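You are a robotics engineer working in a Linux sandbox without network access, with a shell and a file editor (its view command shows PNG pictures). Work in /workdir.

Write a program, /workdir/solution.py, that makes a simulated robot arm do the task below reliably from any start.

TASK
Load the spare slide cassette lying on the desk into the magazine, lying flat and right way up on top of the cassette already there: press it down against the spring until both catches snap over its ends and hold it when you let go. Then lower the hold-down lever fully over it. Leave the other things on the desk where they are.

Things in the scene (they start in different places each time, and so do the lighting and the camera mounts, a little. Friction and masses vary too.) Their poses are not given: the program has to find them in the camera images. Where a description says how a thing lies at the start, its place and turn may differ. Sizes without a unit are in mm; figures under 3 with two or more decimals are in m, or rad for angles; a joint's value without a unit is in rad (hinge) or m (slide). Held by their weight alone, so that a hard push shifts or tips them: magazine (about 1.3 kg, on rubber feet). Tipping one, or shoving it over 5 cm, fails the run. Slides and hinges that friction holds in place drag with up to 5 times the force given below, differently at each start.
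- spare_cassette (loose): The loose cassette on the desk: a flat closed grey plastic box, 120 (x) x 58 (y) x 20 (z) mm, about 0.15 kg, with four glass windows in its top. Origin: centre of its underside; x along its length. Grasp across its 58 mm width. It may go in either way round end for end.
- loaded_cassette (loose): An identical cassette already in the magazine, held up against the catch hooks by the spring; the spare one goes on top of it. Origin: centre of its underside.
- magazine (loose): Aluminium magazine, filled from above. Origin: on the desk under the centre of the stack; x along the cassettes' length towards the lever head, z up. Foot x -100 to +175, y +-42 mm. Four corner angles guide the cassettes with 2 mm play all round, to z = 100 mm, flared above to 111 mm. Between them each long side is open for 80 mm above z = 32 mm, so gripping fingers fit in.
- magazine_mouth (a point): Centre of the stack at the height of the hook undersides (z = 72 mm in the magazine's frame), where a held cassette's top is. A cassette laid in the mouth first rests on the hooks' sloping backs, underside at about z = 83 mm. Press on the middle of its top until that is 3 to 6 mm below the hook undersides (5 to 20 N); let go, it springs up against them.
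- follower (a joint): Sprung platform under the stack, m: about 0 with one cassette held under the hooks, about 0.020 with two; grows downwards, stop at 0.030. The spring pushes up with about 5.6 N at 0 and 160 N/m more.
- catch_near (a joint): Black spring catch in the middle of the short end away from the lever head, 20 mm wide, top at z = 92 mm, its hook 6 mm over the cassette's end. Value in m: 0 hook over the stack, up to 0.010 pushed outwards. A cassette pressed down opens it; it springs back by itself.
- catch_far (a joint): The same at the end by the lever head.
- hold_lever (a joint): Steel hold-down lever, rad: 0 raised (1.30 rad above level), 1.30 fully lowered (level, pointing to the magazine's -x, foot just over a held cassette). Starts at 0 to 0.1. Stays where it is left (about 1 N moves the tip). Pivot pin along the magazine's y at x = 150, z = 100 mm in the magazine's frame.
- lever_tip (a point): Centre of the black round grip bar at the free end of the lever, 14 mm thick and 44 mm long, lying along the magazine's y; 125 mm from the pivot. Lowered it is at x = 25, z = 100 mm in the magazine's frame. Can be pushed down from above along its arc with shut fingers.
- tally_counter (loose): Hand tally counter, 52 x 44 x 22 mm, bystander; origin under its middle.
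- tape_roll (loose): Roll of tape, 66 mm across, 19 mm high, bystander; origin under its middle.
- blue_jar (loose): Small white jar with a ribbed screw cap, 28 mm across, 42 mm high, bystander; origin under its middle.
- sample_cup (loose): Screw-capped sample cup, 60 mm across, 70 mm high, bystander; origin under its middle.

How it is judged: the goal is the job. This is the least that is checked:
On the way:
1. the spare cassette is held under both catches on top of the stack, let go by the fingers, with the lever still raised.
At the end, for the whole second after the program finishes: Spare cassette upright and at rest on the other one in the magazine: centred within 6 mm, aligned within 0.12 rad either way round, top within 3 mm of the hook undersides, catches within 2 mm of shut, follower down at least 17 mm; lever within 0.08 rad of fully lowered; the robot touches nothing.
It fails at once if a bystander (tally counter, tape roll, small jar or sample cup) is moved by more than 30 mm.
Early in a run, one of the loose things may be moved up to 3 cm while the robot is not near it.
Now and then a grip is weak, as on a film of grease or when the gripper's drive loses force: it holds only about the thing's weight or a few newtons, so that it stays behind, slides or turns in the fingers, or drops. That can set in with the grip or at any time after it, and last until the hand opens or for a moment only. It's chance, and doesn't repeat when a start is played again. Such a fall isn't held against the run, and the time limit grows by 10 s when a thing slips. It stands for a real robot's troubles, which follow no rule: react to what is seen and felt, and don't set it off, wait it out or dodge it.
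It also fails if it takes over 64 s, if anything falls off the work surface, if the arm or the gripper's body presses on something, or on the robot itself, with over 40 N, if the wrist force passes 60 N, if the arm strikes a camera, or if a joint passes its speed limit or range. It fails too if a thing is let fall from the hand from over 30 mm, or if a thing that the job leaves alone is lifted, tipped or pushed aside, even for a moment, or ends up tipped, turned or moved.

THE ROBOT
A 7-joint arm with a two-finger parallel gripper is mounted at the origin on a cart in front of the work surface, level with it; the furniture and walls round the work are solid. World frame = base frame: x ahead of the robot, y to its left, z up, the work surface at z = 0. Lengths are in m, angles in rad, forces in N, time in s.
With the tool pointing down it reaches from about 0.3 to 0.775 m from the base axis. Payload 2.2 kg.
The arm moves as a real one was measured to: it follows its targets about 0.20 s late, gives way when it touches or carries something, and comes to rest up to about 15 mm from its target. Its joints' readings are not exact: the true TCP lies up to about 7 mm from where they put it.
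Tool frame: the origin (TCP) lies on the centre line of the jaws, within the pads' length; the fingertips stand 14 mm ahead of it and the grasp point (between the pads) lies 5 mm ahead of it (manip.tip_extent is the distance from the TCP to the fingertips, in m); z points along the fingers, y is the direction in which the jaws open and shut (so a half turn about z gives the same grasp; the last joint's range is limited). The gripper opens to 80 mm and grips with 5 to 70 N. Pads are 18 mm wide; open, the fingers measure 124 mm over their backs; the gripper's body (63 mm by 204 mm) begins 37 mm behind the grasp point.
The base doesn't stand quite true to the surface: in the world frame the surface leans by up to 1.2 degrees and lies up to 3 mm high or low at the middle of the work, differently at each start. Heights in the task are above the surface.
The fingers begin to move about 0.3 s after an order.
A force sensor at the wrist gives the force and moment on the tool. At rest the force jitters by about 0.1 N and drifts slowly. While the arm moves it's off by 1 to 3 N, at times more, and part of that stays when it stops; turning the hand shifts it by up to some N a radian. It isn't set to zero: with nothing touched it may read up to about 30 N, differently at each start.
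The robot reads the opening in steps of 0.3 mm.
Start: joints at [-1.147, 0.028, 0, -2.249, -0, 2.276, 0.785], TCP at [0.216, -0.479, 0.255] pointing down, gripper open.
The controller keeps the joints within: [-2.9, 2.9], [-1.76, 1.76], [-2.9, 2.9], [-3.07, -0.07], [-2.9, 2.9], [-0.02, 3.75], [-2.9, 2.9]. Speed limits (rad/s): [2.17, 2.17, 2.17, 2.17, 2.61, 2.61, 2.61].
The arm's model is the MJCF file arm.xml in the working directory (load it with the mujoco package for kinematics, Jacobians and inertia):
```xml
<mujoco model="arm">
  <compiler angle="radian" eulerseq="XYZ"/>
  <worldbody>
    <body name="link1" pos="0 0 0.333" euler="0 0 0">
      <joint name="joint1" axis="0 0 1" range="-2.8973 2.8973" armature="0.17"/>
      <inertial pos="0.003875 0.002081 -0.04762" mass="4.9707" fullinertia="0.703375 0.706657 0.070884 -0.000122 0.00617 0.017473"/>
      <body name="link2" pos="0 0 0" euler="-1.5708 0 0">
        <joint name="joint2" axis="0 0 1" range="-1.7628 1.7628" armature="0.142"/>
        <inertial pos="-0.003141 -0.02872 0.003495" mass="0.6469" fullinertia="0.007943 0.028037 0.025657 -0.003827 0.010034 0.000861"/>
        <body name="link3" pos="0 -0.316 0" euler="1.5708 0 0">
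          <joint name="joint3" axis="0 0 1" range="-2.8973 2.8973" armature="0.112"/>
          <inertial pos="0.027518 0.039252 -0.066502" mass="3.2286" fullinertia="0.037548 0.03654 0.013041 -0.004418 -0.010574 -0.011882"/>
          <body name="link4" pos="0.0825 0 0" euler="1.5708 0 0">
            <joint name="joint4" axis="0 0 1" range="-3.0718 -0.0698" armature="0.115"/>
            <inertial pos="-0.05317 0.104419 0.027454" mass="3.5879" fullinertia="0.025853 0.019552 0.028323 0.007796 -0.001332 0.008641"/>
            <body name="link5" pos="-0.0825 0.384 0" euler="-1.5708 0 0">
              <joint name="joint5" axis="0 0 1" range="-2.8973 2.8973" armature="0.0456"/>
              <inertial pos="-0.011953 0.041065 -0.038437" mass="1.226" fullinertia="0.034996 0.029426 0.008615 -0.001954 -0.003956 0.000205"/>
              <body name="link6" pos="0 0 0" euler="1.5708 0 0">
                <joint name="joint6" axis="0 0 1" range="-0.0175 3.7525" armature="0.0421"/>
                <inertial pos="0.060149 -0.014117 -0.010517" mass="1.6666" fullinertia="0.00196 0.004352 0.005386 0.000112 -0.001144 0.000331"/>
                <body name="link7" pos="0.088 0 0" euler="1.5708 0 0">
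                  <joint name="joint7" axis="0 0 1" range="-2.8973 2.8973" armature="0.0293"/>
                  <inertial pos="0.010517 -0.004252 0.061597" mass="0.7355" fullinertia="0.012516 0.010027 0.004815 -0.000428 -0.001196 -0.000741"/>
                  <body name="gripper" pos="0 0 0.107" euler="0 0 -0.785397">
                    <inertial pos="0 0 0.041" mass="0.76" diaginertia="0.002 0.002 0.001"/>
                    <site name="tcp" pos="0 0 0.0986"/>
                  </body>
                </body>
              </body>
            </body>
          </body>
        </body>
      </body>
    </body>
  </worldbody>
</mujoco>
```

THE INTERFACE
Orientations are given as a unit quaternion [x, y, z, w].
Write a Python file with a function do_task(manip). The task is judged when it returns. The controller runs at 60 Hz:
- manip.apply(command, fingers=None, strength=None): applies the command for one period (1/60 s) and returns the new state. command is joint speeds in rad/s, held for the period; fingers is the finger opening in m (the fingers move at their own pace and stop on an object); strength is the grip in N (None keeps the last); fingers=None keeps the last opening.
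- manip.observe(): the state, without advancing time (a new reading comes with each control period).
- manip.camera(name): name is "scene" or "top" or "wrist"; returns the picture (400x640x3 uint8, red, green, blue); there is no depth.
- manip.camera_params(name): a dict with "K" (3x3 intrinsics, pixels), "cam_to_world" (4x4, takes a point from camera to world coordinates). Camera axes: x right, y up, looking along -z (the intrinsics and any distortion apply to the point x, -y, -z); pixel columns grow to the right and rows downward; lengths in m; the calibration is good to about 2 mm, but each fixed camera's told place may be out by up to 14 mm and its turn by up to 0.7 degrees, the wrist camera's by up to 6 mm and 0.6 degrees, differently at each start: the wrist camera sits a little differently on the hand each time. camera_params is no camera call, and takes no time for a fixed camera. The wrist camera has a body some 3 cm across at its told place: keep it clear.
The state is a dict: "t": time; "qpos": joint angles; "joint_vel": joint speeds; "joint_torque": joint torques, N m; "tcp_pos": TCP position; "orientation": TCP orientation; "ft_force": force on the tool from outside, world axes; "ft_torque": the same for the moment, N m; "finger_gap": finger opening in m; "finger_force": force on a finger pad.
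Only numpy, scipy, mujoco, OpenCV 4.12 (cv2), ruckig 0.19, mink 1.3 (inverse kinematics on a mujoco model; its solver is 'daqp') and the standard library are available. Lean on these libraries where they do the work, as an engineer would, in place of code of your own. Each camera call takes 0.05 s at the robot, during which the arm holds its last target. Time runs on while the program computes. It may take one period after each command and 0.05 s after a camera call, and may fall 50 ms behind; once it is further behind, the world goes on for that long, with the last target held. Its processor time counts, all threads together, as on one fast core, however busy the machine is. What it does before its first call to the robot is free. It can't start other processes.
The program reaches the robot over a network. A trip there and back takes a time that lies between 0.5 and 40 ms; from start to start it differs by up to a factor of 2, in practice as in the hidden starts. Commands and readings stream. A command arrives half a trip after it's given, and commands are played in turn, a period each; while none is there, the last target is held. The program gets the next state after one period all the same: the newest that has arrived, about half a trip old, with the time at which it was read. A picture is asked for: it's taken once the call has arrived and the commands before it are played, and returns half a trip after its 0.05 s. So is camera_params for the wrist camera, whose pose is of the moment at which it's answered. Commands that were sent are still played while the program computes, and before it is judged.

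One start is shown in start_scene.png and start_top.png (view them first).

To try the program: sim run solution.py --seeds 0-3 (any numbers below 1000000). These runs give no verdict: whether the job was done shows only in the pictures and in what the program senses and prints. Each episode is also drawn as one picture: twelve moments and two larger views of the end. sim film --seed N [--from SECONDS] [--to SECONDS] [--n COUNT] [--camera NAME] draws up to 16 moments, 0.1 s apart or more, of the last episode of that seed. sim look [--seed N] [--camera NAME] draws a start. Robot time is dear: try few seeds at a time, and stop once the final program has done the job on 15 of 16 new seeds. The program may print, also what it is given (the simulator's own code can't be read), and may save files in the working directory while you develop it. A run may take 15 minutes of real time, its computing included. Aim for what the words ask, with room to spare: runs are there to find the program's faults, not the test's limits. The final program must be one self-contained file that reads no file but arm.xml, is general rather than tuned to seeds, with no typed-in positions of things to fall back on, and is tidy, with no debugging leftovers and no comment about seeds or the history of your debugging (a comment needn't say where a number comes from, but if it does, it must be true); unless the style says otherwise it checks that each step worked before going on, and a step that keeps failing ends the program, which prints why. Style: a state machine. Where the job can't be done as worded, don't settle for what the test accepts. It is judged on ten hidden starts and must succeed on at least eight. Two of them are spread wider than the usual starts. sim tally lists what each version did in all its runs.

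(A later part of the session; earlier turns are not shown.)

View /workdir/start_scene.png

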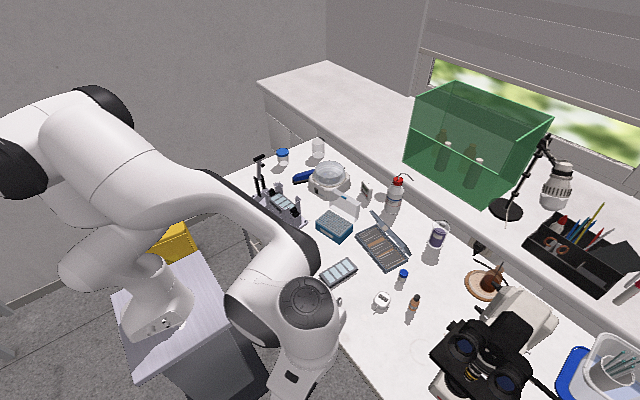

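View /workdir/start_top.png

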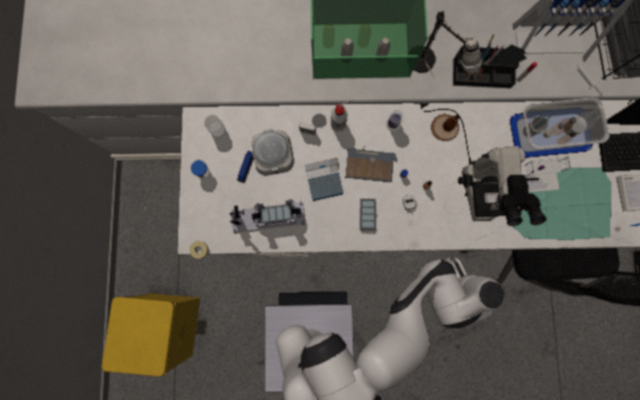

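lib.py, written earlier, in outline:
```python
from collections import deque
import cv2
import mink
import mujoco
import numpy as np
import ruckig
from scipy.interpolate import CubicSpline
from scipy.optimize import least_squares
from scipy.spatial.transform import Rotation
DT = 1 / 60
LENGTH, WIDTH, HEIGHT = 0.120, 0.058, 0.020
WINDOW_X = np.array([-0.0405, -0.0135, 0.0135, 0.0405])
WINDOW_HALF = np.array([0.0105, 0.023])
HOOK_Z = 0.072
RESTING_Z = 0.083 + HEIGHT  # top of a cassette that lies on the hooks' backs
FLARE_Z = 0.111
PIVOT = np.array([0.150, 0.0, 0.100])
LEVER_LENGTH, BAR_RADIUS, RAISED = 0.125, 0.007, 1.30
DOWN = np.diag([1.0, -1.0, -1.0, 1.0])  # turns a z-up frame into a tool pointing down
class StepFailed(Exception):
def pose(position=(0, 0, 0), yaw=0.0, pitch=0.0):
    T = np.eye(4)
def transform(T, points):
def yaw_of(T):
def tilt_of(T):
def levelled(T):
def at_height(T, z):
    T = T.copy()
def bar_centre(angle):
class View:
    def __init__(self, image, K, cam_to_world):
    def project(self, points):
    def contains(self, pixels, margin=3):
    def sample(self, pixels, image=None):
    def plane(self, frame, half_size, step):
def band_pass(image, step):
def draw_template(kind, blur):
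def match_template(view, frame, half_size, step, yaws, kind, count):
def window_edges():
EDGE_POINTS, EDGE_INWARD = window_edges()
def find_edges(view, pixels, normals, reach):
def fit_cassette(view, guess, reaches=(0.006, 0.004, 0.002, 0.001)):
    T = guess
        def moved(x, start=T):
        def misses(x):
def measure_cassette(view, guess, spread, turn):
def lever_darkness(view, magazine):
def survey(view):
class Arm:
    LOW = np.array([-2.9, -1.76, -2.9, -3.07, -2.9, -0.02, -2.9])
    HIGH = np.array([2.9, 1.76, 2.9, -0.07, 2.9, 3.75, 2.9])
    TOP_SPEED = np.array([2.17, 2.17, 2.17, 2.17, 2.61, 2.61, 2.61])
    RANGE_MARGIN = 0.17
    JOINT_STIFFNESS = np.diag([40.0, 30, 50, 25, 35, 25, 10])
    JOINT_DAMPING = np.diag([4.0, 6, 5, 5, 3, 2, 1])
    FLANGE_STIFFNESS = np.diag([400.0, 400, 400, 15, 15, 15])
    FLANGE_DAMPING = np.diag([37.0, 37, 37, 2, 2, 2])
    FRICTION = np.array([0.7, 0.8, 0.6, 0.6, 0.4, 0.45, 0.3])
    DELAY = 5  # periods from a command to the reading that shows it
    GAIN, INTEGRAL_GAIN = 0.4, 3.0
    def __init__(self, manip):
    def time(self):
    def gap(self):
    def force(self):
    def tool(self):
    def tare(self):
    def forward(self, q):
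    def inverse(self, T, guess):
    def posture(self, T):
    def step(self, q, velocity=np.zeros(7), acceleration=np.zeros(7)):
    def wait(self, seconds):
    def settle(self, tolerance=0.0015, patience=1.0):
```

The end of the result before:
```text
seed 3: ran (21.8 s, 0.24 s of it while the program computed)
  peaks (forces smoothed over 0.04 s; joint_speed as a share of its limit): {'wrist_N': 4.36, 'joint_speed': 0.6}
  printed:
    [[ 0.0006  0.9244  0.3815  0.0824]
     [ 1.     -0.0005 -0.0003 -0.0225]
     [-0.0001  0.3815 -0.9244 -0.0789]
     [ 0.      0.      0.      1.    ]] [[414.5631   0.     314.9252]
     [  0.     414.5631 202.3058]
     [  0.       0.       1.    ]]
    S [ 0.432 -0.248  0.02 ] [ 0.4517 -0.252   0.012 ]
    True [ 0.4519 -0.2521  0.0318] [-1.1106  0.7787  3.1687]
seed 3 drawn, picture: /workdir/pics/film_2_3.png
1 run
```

```bash
cd /workdir; cat > v.py <<'E'
from lib import *
import pickle
np.set_printoptions(precision=4,suppress=True,linewidth=200)
D=pickle.load(open('data/cal_0.pkl','rb'));ims=[]
for tag,im,T,gap in D['shots']:
    v=View(im,D['K'],T@D['mount']);o=im[...,::-1].copy()
    if tag!='start':
        G=D['S'] if tag!='mag' else at_height(D['M'],.072)
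        F=measure_cassette(v,G,.04,.3)
        if F is None: F=G
        F,sh,n=fit_cassette(v,F);print(tag,F[:3,3],np.degrees(yaw_of(F)).round(2),F[:3,2],sh,n,gap)
        for p in v.project(transform(F,EDGE_POINTS)): cv2.circle(o,tuple(np.round(p).astype(int)),0,(0,0,255),-1)
    ims.append(o)
cv2.imwrite('m.png',np.vstack([np.hstack(ims[i:i+3]) for i in range(0,12,3)]))
a=Arm.__new__(Arm);a.model=mujoco.MjModel.from_xml_path('arm.xml');a.data=mujoco.MjData(a.model)
L=D['log']
for i in range(5,len(L),8): print(round(L[i][1]['t'],2),a.forward(L[i][0])[:3,3],((L[i][1]['tcp_pos']-a.forward(L[i-5][0])[:3,3])*1e3).round(1),L[i][1]['ft_force'].round(1),round(L[i][1]['finger_gap'],4))
E
python v.py
```

View /workdir/m.png

```text
spare [ 0.4517 -0.252   0.012 ] 19.12 [-0.0153  0.0082  0.9998] 1.0 136 0.08058000000000001
spare [ 0.4519 -0.2469  0.0134] 19.22 [-0.0229  0.0044  0.9997] 1.0 136 0.08058000000000001
spare [ 0.4557 -0.2542  0.0133] 19.15 [-0.0167  0.0129  0.9998] 0.9926470588235294 135 0.08058000000000001
spare [ 0.4512 -0.2521  0.013 ] 19.11 [-0.0098  0.0025  0.9999] 0.9926470588235294 135 0.08058000000000001
spare [ 0.4519 -0.2509  0.0151] 19.22 [-0.0149  0.0053  0.9999] 0.9926470588235294 135 0.08058000000000001
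spare [ 0.4522 -0.2504  0.0164] 19.27 [-0.0144  0.0003  0.9999] 0.8617886178861789 106 0.00051
touch [ 0.4527 -0.2502  0.0172] 19.38 [-0.0133  0.0006  0.9999] 0.8461538461538461 77 0.00051
mag [0.4863 0.1297 0.0664] 94.03 [-0.0226  0.0283  0.9993] 0.8970588235294118 122 0.00051
mag [0.4894 0.128  0.0648] 93.99 [-0.0441  0.0144  0.9989] 0.9338235294117647 127 0.00051
mag [0.4965 0.1286 0.0664] 93.8 [-0.0355 -0.0046  0.9994] 0.9264705882352942 126 0.00051
mag [0.4961 0.1332 0.0701] 93.68 [-0.0331  0.0096  0.9994] 0.9191176470588235 125 0.00051
0.47 [ 0.2164 -0.4782  0.2549] [-0. -0. -0.] [ 5.  -0.2  0.7] 0.0806
0.61 [ 0.222  -0.4722  0.2527] [ 0.3  0.4 -0.5] [ 3.5 -0.7  1.3] 0.0806
0.74 [ 0.2379 -0.4553  0.2465] [ 1.7  0.9 -2.2] [ 3.9 -0.8  1.1] 0.0806
0.88 [ 0.2643 -0.4271  0.2361] [ 3.2  0.7 -3.2] [ 4.7 -0.2  0.3] 0.0806
1.01 [ 0.3003 -0.3887  0.2219] [ 4.2  0.7 -3.3] [ 3.7 -0.2 -0.1] 0.0806
1.14 [ 0.3398 -0.3465  0.2063] [ 4.1  1.3 -2.2] [ 4.   0.5 -0.7] 0.0806
1.27 [ 0.3771 -0.3066  0.1916] [ 3.1  1.6 -0.6] [ 3.7  0.7 -0.1] 0.0806
1.41 [ 0.4057 -0.2761  0.1804] [ 1.4  1.3 -0.4] [ 5.2  0.5 -0.9] 0.0806
1.54 [ 0.4237 -0.2569  0.1733] [-0.7  1.8 -1.1] [ 3.9 -0.8 -1.2] 0.0806
1.68 [ 0.4312 -0.2489  0.1703] [-1.4  1.9 -0.9] [4.3 0.7 0. ] 0.0806
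1.81 [ 0.432 -0.248  0.17 ] [-0.8  1.7 -0.6] [ 3.8 -0.3 -0.1] 0.0806
1.94 [ 0.432 -0.248  0.17 ] [-0.1  1.3 -0.4] [ 3.4 -0.8  0.1] 0.0806
2.14 [ 0.432  -0.248   0.1699] [-0.1  1.2 -0.3] [ 3.5 -0.5 -0.1] 0.0806
2.27 [ 0.4326 -0.2481  0.1694] [-0.2  1.2 -0.2] [ 3.5 -0.1  0. ] 0.0806
2.41 [ 0.434  -0.2484  0.1679] [ 0.1  0.8 -0. ] [ 3.2 -0.6  1.1] 0.0806
2.54 [ 0.4363 -0.2489  0.1656] [ 0.3  0.  -0.3] [ 3.  -0.3  0.7] 0.0806
2.67 [ 0.4395 -0.2495  0.1624] [-0.2 -0.7 -0.6] [ 3.7  0.5 -0.9] 0.0806
2.81 [ 0.4429 -0.2502  0.1589] [-0.7 -1.2 -0.5] [ 3.9 -0.2  0.1] 0.0806
2.94 [ 0.4462 -0.2509  0.1555] [-0.7 -0.9 -0.4] [ 3.6 -0.1 -0.5] 0.0806
3.08 [ 0.4489 -0.2514  0.1529] [-0.5 -0.4 -0.4] [ 3.  -0.4  0.4] 0.0806
3.21 [ 0.4506 -0.2518  0.1511] [-0.5 -0.2 -0.5] [ 4.3 -0.4  0.3] 0.0806
3.34 [ 0.4515 -0.2519  0.1502] [-0.7 -0.5 -0.7] [ 4.  -0.5 -0.3] 0.0806
3.48 [ 0.4517 -0.252   0.15  ] [-1.  -0.5 -0.6] [4.6 0.1 0.4] 0.0806
3.61 [ 0.4517 -0.252   0.15  ] [-0.8 -0.2 -0.5] [ 4.3 -0.1  0.2] 0.0806
3.81 [ 0.4517 -0.252   0.15  ] [-0.6  0.  -0.5] [4.3 0.  0.1] 0.0806
3.94 [ 0.4517 -0.252   0.15  ] [-0.5  0.  -0.5] [4.2 0.3 0.3] 0.0806
4.08 [ 0.4517 -0.252   0.15  ] [-0.4  0.2 -0.5] [ 3.9 -0.1  0.5] 0.0806
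4.21 [ 0.4517 -0.252   0.15  ] [-0.3  0.3 -0.5] [5.1 0.4 0.3] 0.0806
4.34 [ 0.4517 -0.252   0.15  ] [-0.3  0.2 -0.4] [ 3.8 -0.8 -0.2] 0.0806
4.47 [ 0.4517 -0.252   0.15  ] [-0.3  0.2 -0.4] [3.8 0.7 0.9] 0.0806
4.61 [ 0.4517 -0.252   0.15  ] [-0.3  0.2 -0.4] [3.9 0.4 0.4] 0.0806
4.74 [ 0.4517 -0.252   0.15  ] [-0.2  0.2 -0.4] [ 3.4  0.3 -0.2] 0.0806
4.88 [ 0.4517 -0.252   0.15  ] [-0.2  0.2 -0.4] [ 3.5  0.8 -0.4] 0.0806
5.01 [ 0.4517 -0.252   0.15  ] [-0.2  0.2 -0.4] [ 3.6 -0.4  0.2] 0.0806
5.14 [ 0.4517 -0.252   0.15  ] [-0.2  0.2 -0.4] [ 3.1 -0.4  0.3] 0.0806
5.28 [ 0.4517 -0.252   0.15  ] [-0.2  0.2 -0.4] [ 3.  -0.8 -0.3] 0.0806
5.41 [ 0.4517 -0.252   0.15  ] [-0.2  0.2 -0.4] [ 3.  -1.1  0.6] 0.0806
5.54 [ 0.4517 -0.252   0.15  ] [-0.2  0.2 -0.4] [ 3.5 -1.1 -0.7] 0.0806
5.67 [ 0.4517 -0.252   0.15  ] [-0.2  0.2 -0.4] [ 3.1 -1.3  0.7] 0.0806
5.81 [ 0.4517 -0.252   0.15  ] [-0.2  0.2 -0.4] [ 3.1 -1.4  0.3] 0.0806
5.94 [ 0.4517 -0.252   0.15  ] [-0.2  0.2 -0.4] [ 3.  -1.2 -0.1] 0.0806
6.14 [ 0.4517 -0.252   0.15  ] [-0.2  0.2 -0.4] [ 3.1 -1.4 -0.1] 0.0806
6.28 [ 0.4517 -0.252   0.15  ] [-0.2  0.2 -0.4] [ 3.  -1.5 -0.2] 0.0806
6.41 [ 0.4517 -0.252   0.15  ] [-0.1  0.2 -0.4] [ 3.4 -0.8 -0. ] 0.0806
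6.54 [ 0.4517 -0.252   0.15  ] [-0.1  0.2 -0.4] [ 2.6 -1.1  0.2] 0.0806
6.67 [ 0.4517 -0.252   0.15  ] [-0.1  0.1 -0.4] [ 2.8 -0.5  0.3] 0.0806
6.81 [ 0.4517 -0.252   0.15  ] [-0.1  0.2 -0.3] [ 3.  -0.7  0. ] 0.0806
6.94 [ 0.4517 -0.252   0.15  ] [-0.1  0.1 -0.4] [ 2.8 -0.5  0.1] 0.0806
7.08 [ 0.4517 -0.252   0.15  ] [-0.1  0.1 -0.4] [ 3.1 -0.9  0.5] 0.0806
7.21 [ 0.4517 -0.252   0.15  ] [-0.1  0.1 -0.3] [3.5 0.1 0.2] 0.0806
7.34 [ 0.4517 -0.252   0.15  ] [-0.1  0.1 -0.3] [ 3.  -0.6  0.4] 0.0806
7.47 [ 0.4517 -0.252   0.15  ] [-0.1  0.1 -0.4] [ 3.3 -0.1  0. ] 0.0806
7.61 [ 0.4517 -0.252   0.15  ] [-0.1  0.1 -0.4] [ 3.3 -0.3  0.1] 0.0806
7.81 [ 0.4517 -0.252   0.1499] [-0.1  0.1 -0.3] [ 3.1 -0.4  0.1] 0.0806
7.94 [ 0.4517 -0.252   0.1445] [ 0.5 -0.2  0.2] [ 3.1 -0.2  1.3] 0.0806
8.07 [ 0.4517 -0.252   0.1264] [ 1.4 -0.7  1. ] [ 3.6 -0.4  1.5] 0.0806
8.21 [ 0.4517 -0.252   0.1047] [ 1.3 -0.6  1.5] [ 2.4 -0.6 -0.4] 0.0806
8.34 [ 0.4517 -0.252   0.0918] [ 0.7 -0.3  1.6] [ 3.1 -0.7 -0.5] 0.0806
8.47 [ 0.4517 -0.252   0.09  ] [ 0.2 -0.1  0.9] [ 3.1 -0.2 -0.2] 0.0806
8.61 [ 0.4517 -0.252   0.09  ] [ 0.1  0.  -0.5] [ 3.4 -0.  -0.4] 0.0806
8.81 [ 0.4517 -0.252   0.0899] [ 0.2 -0.  -0.7] [ 3.3 -0.1 -0.1] 0.0806
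8.94 [ 0.4517 -0.252   0.0845] [ 0.   0.1 -0.5] [3.5 0.2 0.8] 0.0806
9.07 [ 0.4517 -0.252   0.0701] [ 0.3 -0.1 -0.1] [3.6 0.6 0.7] 0.0803
9.21 [ 0.4517 -0.252   0.0576] [ 0.6 -0.3  0.4] [ 3.1 -0.1  0.1] 0.0704
9.34 [ 0.4517 -0.252   0.055 ] [ 0.4 -0.1  0.1] [ 2.9 -0.2 -0.5] 0.0574
9.47 [ 0.4517 -0.252   0.055 ] [-0.1  0.1 -1.1] [ 2.9 -0.2 -0.2] 0.0441
9.61 [ 0.4517 -0.252   0.055 ] [-0.   0.1 -1.1] [ 3.  -0.2  0.2] 0.0306
9.74 [ 0.4517 -0.252   0.055 ] [-0.   0.1 -1.1] [ 3.3 -0.2  0.2] 0.0173
9.88 [ 0.4517 -0.252   0.055 ] [-0.1  0.1 -1.1] [ 3.1 -0.2  0.3] 0.0041
10.01 [ 0.4517 -0.252   0.055 ] [-0.1  0.1 -1.1] [ 3.2 -0.2  0.2] 0.0005
10.21 [ 0.4517 -0.252   0.0549] [-0.1  0.1 -1.1] [ 3.2 -0.1  0.2] 0.0005
10.34 [ 0.4517 -0.252   0.0537] [-0.1  0.1 -0.7] [ 3.1 -0.2  0.2] 0.0005
10.47 [ 0.4517 -0.252   0.0517] [-0.   0.1  0.7] [ 2.8 -0.2  0.2] 0.0005
10.61 [ 0.4517 -0.252   0.0497] [ 0.3 -0.1  1.4] [ 3.2 -0.2  0.3] 0.0005
10.74 [ 0.4517 -0.252   0.0477] [ 0.3 -0.1  0.8] [ 3.5 -0.  -0. ] 0.0005
10.88 [ 0.4517 -0.252   0.0457] [ 0.   0.1 -0.2] [ 3.3 -0.2  0.3] 0.0005
11.01 [ 0.4517 -0.252   0.0437] [-0.1  0.1 -0.7] [3.5 0.1 0.1] 0.0005
11.14 [ 0.4517 -0.252   0.0417] [-0.   0.1 -0.5] [ 3.5 -0.2 -0.1] 0.0005
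11.28 [ 0.4517 -0.252   0.0397] [ 0.1 -0.  -0.1] [ 3.2 -0.1 -0. ] 0.0005
11.41 [ 0.4517 -0.252   0.0377] [0.  0.  0.1] [3.3 0.  0.1] 0.0005
11.54 [ 0.4517 -0.252   0.0357] [ 0.1 -0.  -0. ] [ 3.  -0.1  0.2] 0.0005
11.68 [ 0.4517 -0.252   0.0337] [ 0.1 -0.1 -0.2] [ 3.  -0.3  0.1] 0.0005
11.81 [ 0.4517 -0.252   0.0317] [-0.  -0.  -0.4] [ 2.8 -0.1 -0.3] 0.0005
11.94 [ 0.4519 -0.2521  0.0318] [ 0.2 -0.2  0.8] [2.3 0.6 2.5] 0.0005
12.07 [ 0.4519 -0.2521  0.0318] [ 0. -0. -0.] [2.2 0.6 3.2] 0.0005
12.28 [ 0.4519 -0.2521  0.0321] [ 0. -0. -0.] [2.2 0.7 3.2] 0.0005
12.41 [ 0.4519 -0.2521  0.0389] [ 0.7 -0.4 -0.2] [ 3.2 -0.1 -0.6] 0.0005
12.54 [ 0.4518 -0.2521  0.0609] [ 3.  -1.7 -1.4] [ 3.5 -0.1 -1.2] 0.0005
12.68 [ 0.4518 -0.252   0.0967] [ 5.1 -2.8 -2.7] [ 3.5  0.5 -0.8] 0.0005
12.81 [ 0.4517 -0.252   0.1354] [ 6.3 -3.6 -3. ] [ 3.4 -0.1  0.7] 0.0005
12.94 [ 0.4517 -0.252   0.1646] [ 6.  -3.4 -2.7] [4.7 0.4 1.4] 0.0005
13.07 [ 0.4517 -0.252   0.1781] [ 4.2 -2.4 -2.3] [ 3.2 -0.8  1.7] 0.0005
13.21 [ 0.4517 -0.252   0.18  ] [ 2.7 -1.6 -1.1] [3.  0.2 0.7] 0.0005
13.34 [ 0.4518 -0.2498  0.1802] [ 1.5 -0.9  0.6] [ 3.  -0.7  0.3] 0.0005
13.47 [ 0.453  -0.2359  0.1814] [0.7 0.4 1. ] [ 3.6 -1.8  0.2] 0.0005
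13.61 [ 0.4554 -0.2061  0.184 ] [0.8 2.1 0.4] [ 2.7 -2.1 -1.6] 0.0005
13.74 [ 0.4589 -0.1631  0.1877] [ 1.6  2.9 -0. ] [ 2.6 -2.2  1. ] 0.0005
13.88 [ 0.4627 -0.1168  0.1917] [ 2.6  2.8 -0.1] [ 2.1 -2.3  0.4] 0.0005
14.01 [ 0.4665 -0.0705  0.1957] [ 2.8  2.6 -0.1] [ 2.  -0.7  0.8] 0.0005
14.14 [ 0.4703 -0.0242  0.1998] [ 2.2  2.3 -0.2] [ 0.6 -0.8  0.8] 0.0005
14.28 [0.4741 0.0219 0.2037] [ 0.8  1.8 -0.4] [ 2.8 -0.3 -0.1] 0.0005
14.41 [0.4773 0.0609 0.2071] [-0.8  1.2 -0.2] [ 3.3 -0.3  0.3] 0.0005
14.54 [0.4793 0.0849 0.2092] [-1.9  0.5  1.2] [ 2.8 -0.   0.2] 0.0005
14.68 [0.48   0.0935 0.21  ] [-2.5  0.2  2. ] [ 3.  -0.5  0. ] 0.0005
14.81 [0.48  0.094 0.21 ] [-2.3  0.5  1.4] [ 2.9 -1.2  0.3] 0.0005
14.94 [0.48  0.094 0.21 ] [-1.3  0.6  0.3] [ 2.8 -1.6  0. ] 0.0005
15.07 [0.48  0.094 0.21 ] [-0.5  0.8 -0.5] [ 2.7 -2.   0. ] 0.0005
15.28 [0.4799 0.0941 0.2102] [-0.4  0.8 -0.5] [ 2.7 -1.6  0.2] 0.0005
15.41 [0.4761 0.0964 0.2155] [-0.   0.4 -0.8] [ 3.2 -1.8 -0.8] 0.0005
15.54 [0.4643 0.1034 0.2319] [ 2.4 -0.3 -0.4] [ 4.4 -2.1 -1. ] 0.0005
15.68 [0.4485 0.1129 0.2541] [ 4.7  0.3 -0.3] [ 4.4 -1.2 -0.1] 0.0005
15.81 [0.4355 0.1207 0.2723] [ 5.   1.2 -0.6] [ 2.8 -1.   0.3] 0.0005
15.94 [0.4304 0.1238 0.2795] [ 4.   1.1 -0.7] [ 2.7 -1.1  1.1] 0.0005
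16.07 [0.43  0.124 0.28 ] [ 2.   0.2 -0.1] [ 2.4 -1.3 -0.6] 0.0005
16.21 [0.43  0.124 0.28 ] [-0.1 -0.5  0.9] [ 3.  -1.5  0.2] 0.0005
16.34 [0.43  0.124 0.28 ] [-0.7 -0.6  1.2] [ 2.9 -1.4  0. ] 0.0005
16.48 [0.43  0.124 0.28 ] [-0.7 -0.6  1.2] [ 2.9 -1.3  0.5] 0.0005
16.61 [0.43  0.124 0.28 ] [-0.7 -0.6  1.2] [ 2.9 -1.2  0.2] 0.0005
16.74 [0.43  0.124 0.28 ] [-0.7 -0.6  1.2] [ 2.9 -1.5  0.3] 0.0005
16.94 [0.43  0.124 0.28 ] [-0.8 -0.6  0.9] [ 2.6 -1.   0.3] 0.0005
17.07 [0.4302 0.1249 0.2805] [-0.8 -0.7  0.6] [ 2.9 -1.5  0.4] 0.0005
17.21 [0.4311 0.1288 0.2827] [-1.8 -0.2 -0.4] [ 3.4 -1.8  0. ] 0.0005
17.34 [0.4327 0.1361 0.2867] [-2.2  0.8 -1.2] [ 2.6 -1.8 -0.3] 0.0005
17.48 [0.4351 0.1468 0.2927] [-2.   0.9 -1.3] [ 3.2 -2.2 -0.6] 0.0005
17.61 [0.438  0.1598 0.2999] [-1.9  0.4 -0.9] [ 2.6 -1.4  0.5] 0.0005
17.74 [0.4409 0.1732 0.3073] [-1.9  0.3 -0.8] [ 4.2 -2.5  0.6] 0.0005
17.88 [0.4439 0.1865 0.3147] [-2.1  0.4 -0.9] [ 3.1 -1.4  0. ] 0.0005
18.01 [0.4465 0.1982 0.3212] [-2.3  0.3 -1.1] [ 4.1 -2.6  0.1] 0.0005
18.14 [0.4484 0.2068 0.326 ] [-2.3  0.1 -1.3] [ 4.7 -3.2  0.2] 0.0005
18.27 [0.4496 0.212  0.3289] [-2.3 -0.1 -1.4] [ 4.6 -1.4  0.4] 0.0005
18.41 [0.45   0.2139 0.3299] [-2.3 -0.3 -1.6] [ 4.3 -2.   0.3] 0.0005
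18.54 [0.45  0.214 0.33 ] [-1.8 -0.5 -1.5] [ 4.5 -2.2 -0. ] 0.0005
18.68 [0.45  0.214 0.33 ] [-1.2 -0.2 -0.9] [ 4.5 -2.  -0.1] 0.0005
18.81 [0.45  0.214 0.33 ] [-0.7  0.  -0.3] [ 4.6 -1.9 -0.1] 0.0005
19.01 [0.4499 0.214  0.3299] [-0.5  0.1 -0.2] [ 4.5 -1.9 -0.1] 0.0005
19.14 [0.4481 0.2144 0.328 ] [-0.2 -0.   0.2] [ 4.7 -2.1 -0.2] 0.0005
19.27 [0.4432 0.2155 0.3223] [1.  0.8 0.4] [ 4.8 -2.3  1.2] 0.0005
19.41 [0.435  0.217  0.3122] [ 2.5  1.6 -0.2] [ 5.3 -2.6  0.7] 0.0005
19.54 [0.4243 0.219  0.2988] [ 3.1  2.1 -1. ] [ 6.1 -2.1  0.4] 0.0005
19.68 [0.4134 0.2214 0.2863] [ 3.3  2.3 -1. ] [ 4.7 -1.4  0.7] 0.0005
19.81 [0.4055 0.2232 0.2773] [ 3.   2.3 -0.6] [ 5.2 -2.7  0.6] 0.0005
19.94 [0.4014 0.2239 0.2721] [ 2.1  2.  -0.4] [ 3.1 -2.   0.6] 0.0005
20.07 [0.4001 0.224  0.2701] [ 1.4  1.5 -0.2] [ 3.8 -1.6 -0.3] 0.0005
20.21 [0.4   0.224 0.27 ] [ 1.2  1.  -0.1] [ 4.1 -2.1  0.4] 0.0005
20.34 [0.4   0.224 0.27 ] [ 0.9  0.4 -0.4] [ 3.9 -2.1  0.4] 0.0005
```

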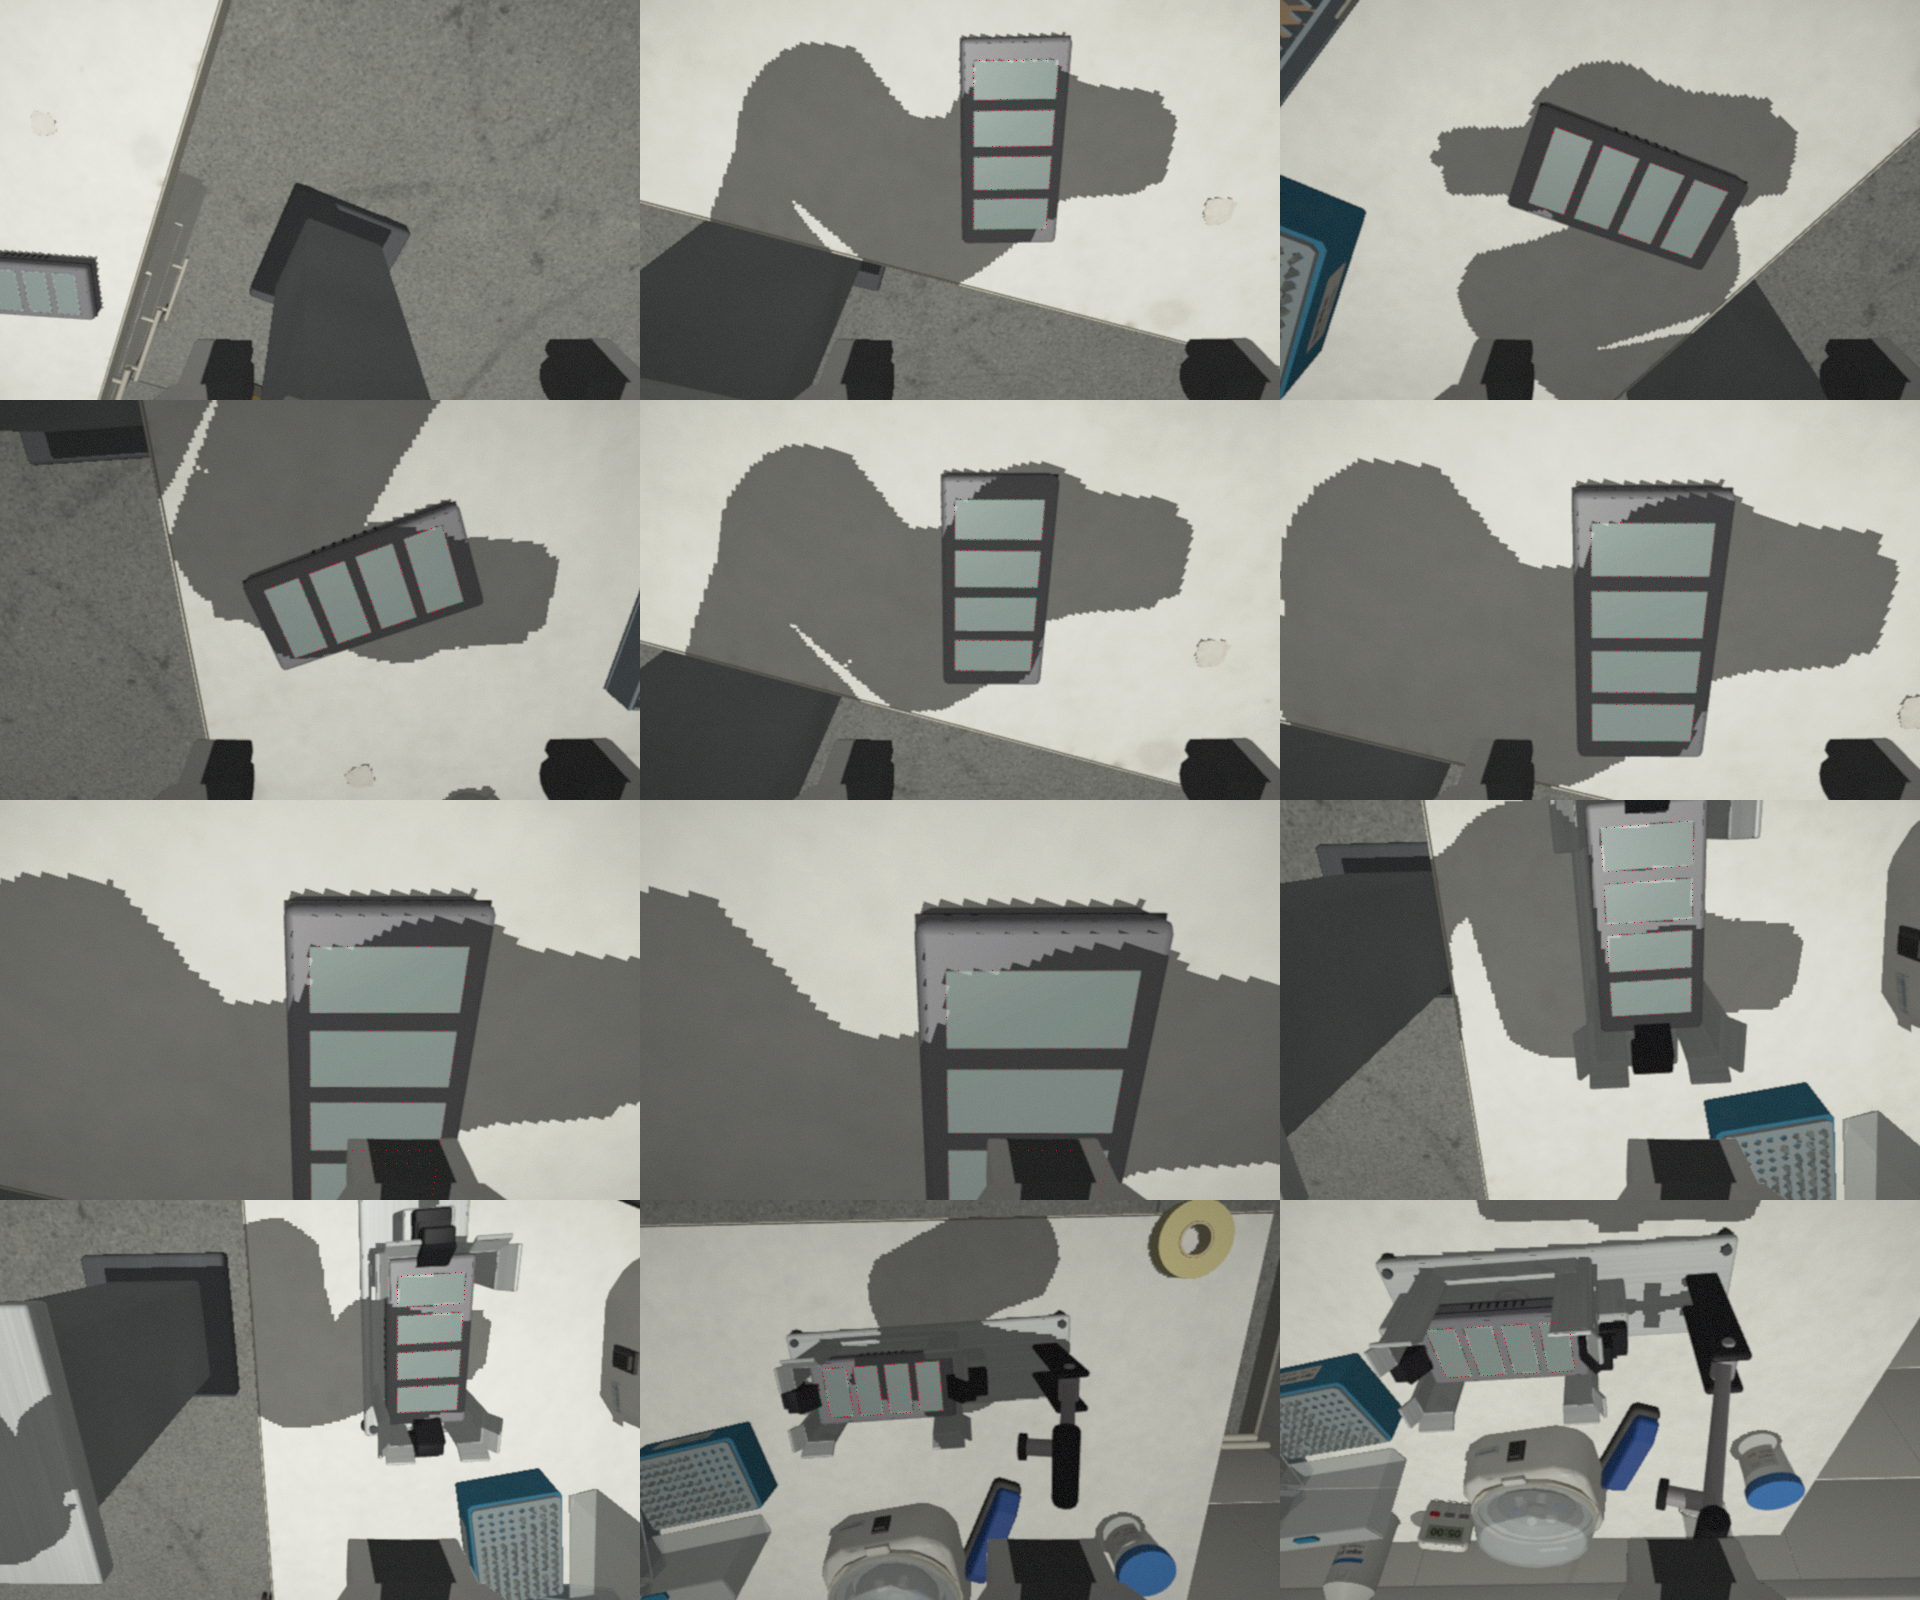

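```bash
cd /workdir; cat > bundle.py <<'E'
from lib import *
import lib,pickle
np.set_printoptions(precision=4,suppress=True,linewidth=200)
D=pickle.load(open('data/cal_0.pkl','rb'));obs=[]
def model(p,hx,hy):
    lib.WINDOW_X=np.array([-1.5,-.5,.5,1.5])*p;lib.WINDOW_HALF=np.array([hx,hy]);return window_edges()[0]
for tag,im,T,gap in D['shots']:
    if tag not in('spare','touch'):continue
    v=View(im,D['K'],T@D['mount']);F=fit_cassette(v,measure_cassette(v,D['S'],.04,.3) if tag=='spare' else F)[0]
    px=v.project(transform(F,EDGE_POINTS));al=v.project(transform(F,EDGE_POINTS+.001*np.cross(EDGE_INWARD,[0,0,1])))-px;ac=v.project(transform(F,EDGE_POINTS+.001*EDGE_INWARD))-px
    n=al[:,::-1]*[1,-1]/np.linalg.norm(al,axis=1)[:,None];n*=np.sign((n*ac).sum(1))[:,None]
    o,r=find_edges(v,px,n,3);k=v.contains(px)&(r>.1)&(abs(o)<1.5)&(px[:,1]<335);obs.append((T,px+o[:,None]*n,n,k))
def se(x):
    T=np.eye(4);T[:3,:3]=cv2.Rodrigues(np.array(x[3:]))[0];T[:3,3]=x[:3];return T
v0=v
def res(x):
    P=model(*x[12:15]);C=F@se(x[6:12]);out=[]
    for i,(T,e,n,k) in enumerate(obs):
        E=se(x[:6]);Mt=D['mount'].copy();Mt[:3,3]+=E[:3,3];Mt[:3,:3]=E[:3,:3]@Mt[:3,:3]
        v0.T=T@Mt;out.append(((v0.project(transform(C,P))-e)*n).sum(1)[k])
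    tip=transform(np.linalg.inv(C)@obs[-1][0],[0,0,.0136]);out.append([(tip[2]+.0001)*1e5,x[5]*1e3])
    return np.concatenate(out)
r=least_squares(res,np.r_[np.zeros(12),.026,.01,.022],loss='soft_l1',x_scale=1e-3);x=r.x;print(x[:6],x[12:],r.fun.std(),(F@se(x[6:12]))[:3])
E=se(x[:6]);Mt=D['mount'].copy();Mt[:3,3]+=E[:3,3];Mt[:3,:3]=E[:3,:3]@Mt[:3,:3];pickle.dump(Mt,open('data/mt.pkl','wb'))
for uv in [(215.3,339.3),(251.3,340.3),(201.5,383),(592.3,339),(629.5,381.3),(549,339)]:
    ray=Mt[:3,:3]@np.array([(uv[0]-D['K'][0,2])/D['K'][0,0],-(uv[1]-D['K'][1,2])/D['K'][0,0],-1])
    print(uv,[ (Mt[:3,3]+ray*(xx-Mt[0,3])/ray[0])*1e3 for xx in (.009,.006,.003)])
im=D['shots'][8][1];print(im[35:45,350:380].mean((0,1)),im[64:68,350:380].mean((0,1)))
a=cv2.resize(D['shots'][11][1][...,::-1],None,fx=2.5,fy=2.5,interpolation=cv2.INTER_CUBIC)
b=cv2.resize(D['shots'][7][1][280:,:,::-1],None,fx=2.5,fy=2.5,interpolation=cv2.INTER_CUBIC)
cv2.imwrite('m.png',(255*(np.vstack([a,b])/255)**.6).astype('u1'))
E
python bundle.py
```

View /workdir/m.png

```text
[-0.0017  0.0022  0.0007  0.0093  0.0151  0.0011] [0.0261 0.0101 0.0222] 0.33046055791688667 [[ 0.9441 -0.3286 -0.0245  0.4551]
 [ 0.3285  0.9445 -0.0083 -0.2498]
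 [ 0.0258 -0.0002  0.9997  0.0184]]
(215.3, 339.3) [array([  9.    , -46.6818,   7.5823]), array([  6.    , -47.7851,  11.1671]), array([  3.    , -48.8883,  14.752 ])]
(251.3, 340.3) [array([  9.    , -37.385 ,   7.2838]), array([  6.    , -38.0996,  10.8562]), array([  3.    , -38.8143,  14.4286])]
(201.5, 383) [array([  9.    , -46.3968,  -6.9256]), array([  6.    , -47.4881,  -3.947 ]), array([  3.    , -48.5794,  -0.9685])]
(592.3, 339) [array([ 9.    , 50.0849,  8.5349]), array([ 6.    , 53.0257, 12.1596]), array([ 3.    , 55.9666, 15.7842])]
(629.5, 381.3) [array([ 9.    , 49.8017, -5.5873]), array([ 6.    , 52.7306, -2.5528]), array([ 3.    , 55.6596,  0.4817])]
(549, 339) [array([ 9.    , 38.9744,  8.4386]), array([ 6.    , 41.4509, 12.0593]), array([ 3.    , 43.9274, 15.6799])]
[156.55   169.0633 163.8033] [160.0333 172.575  166.2917]
```

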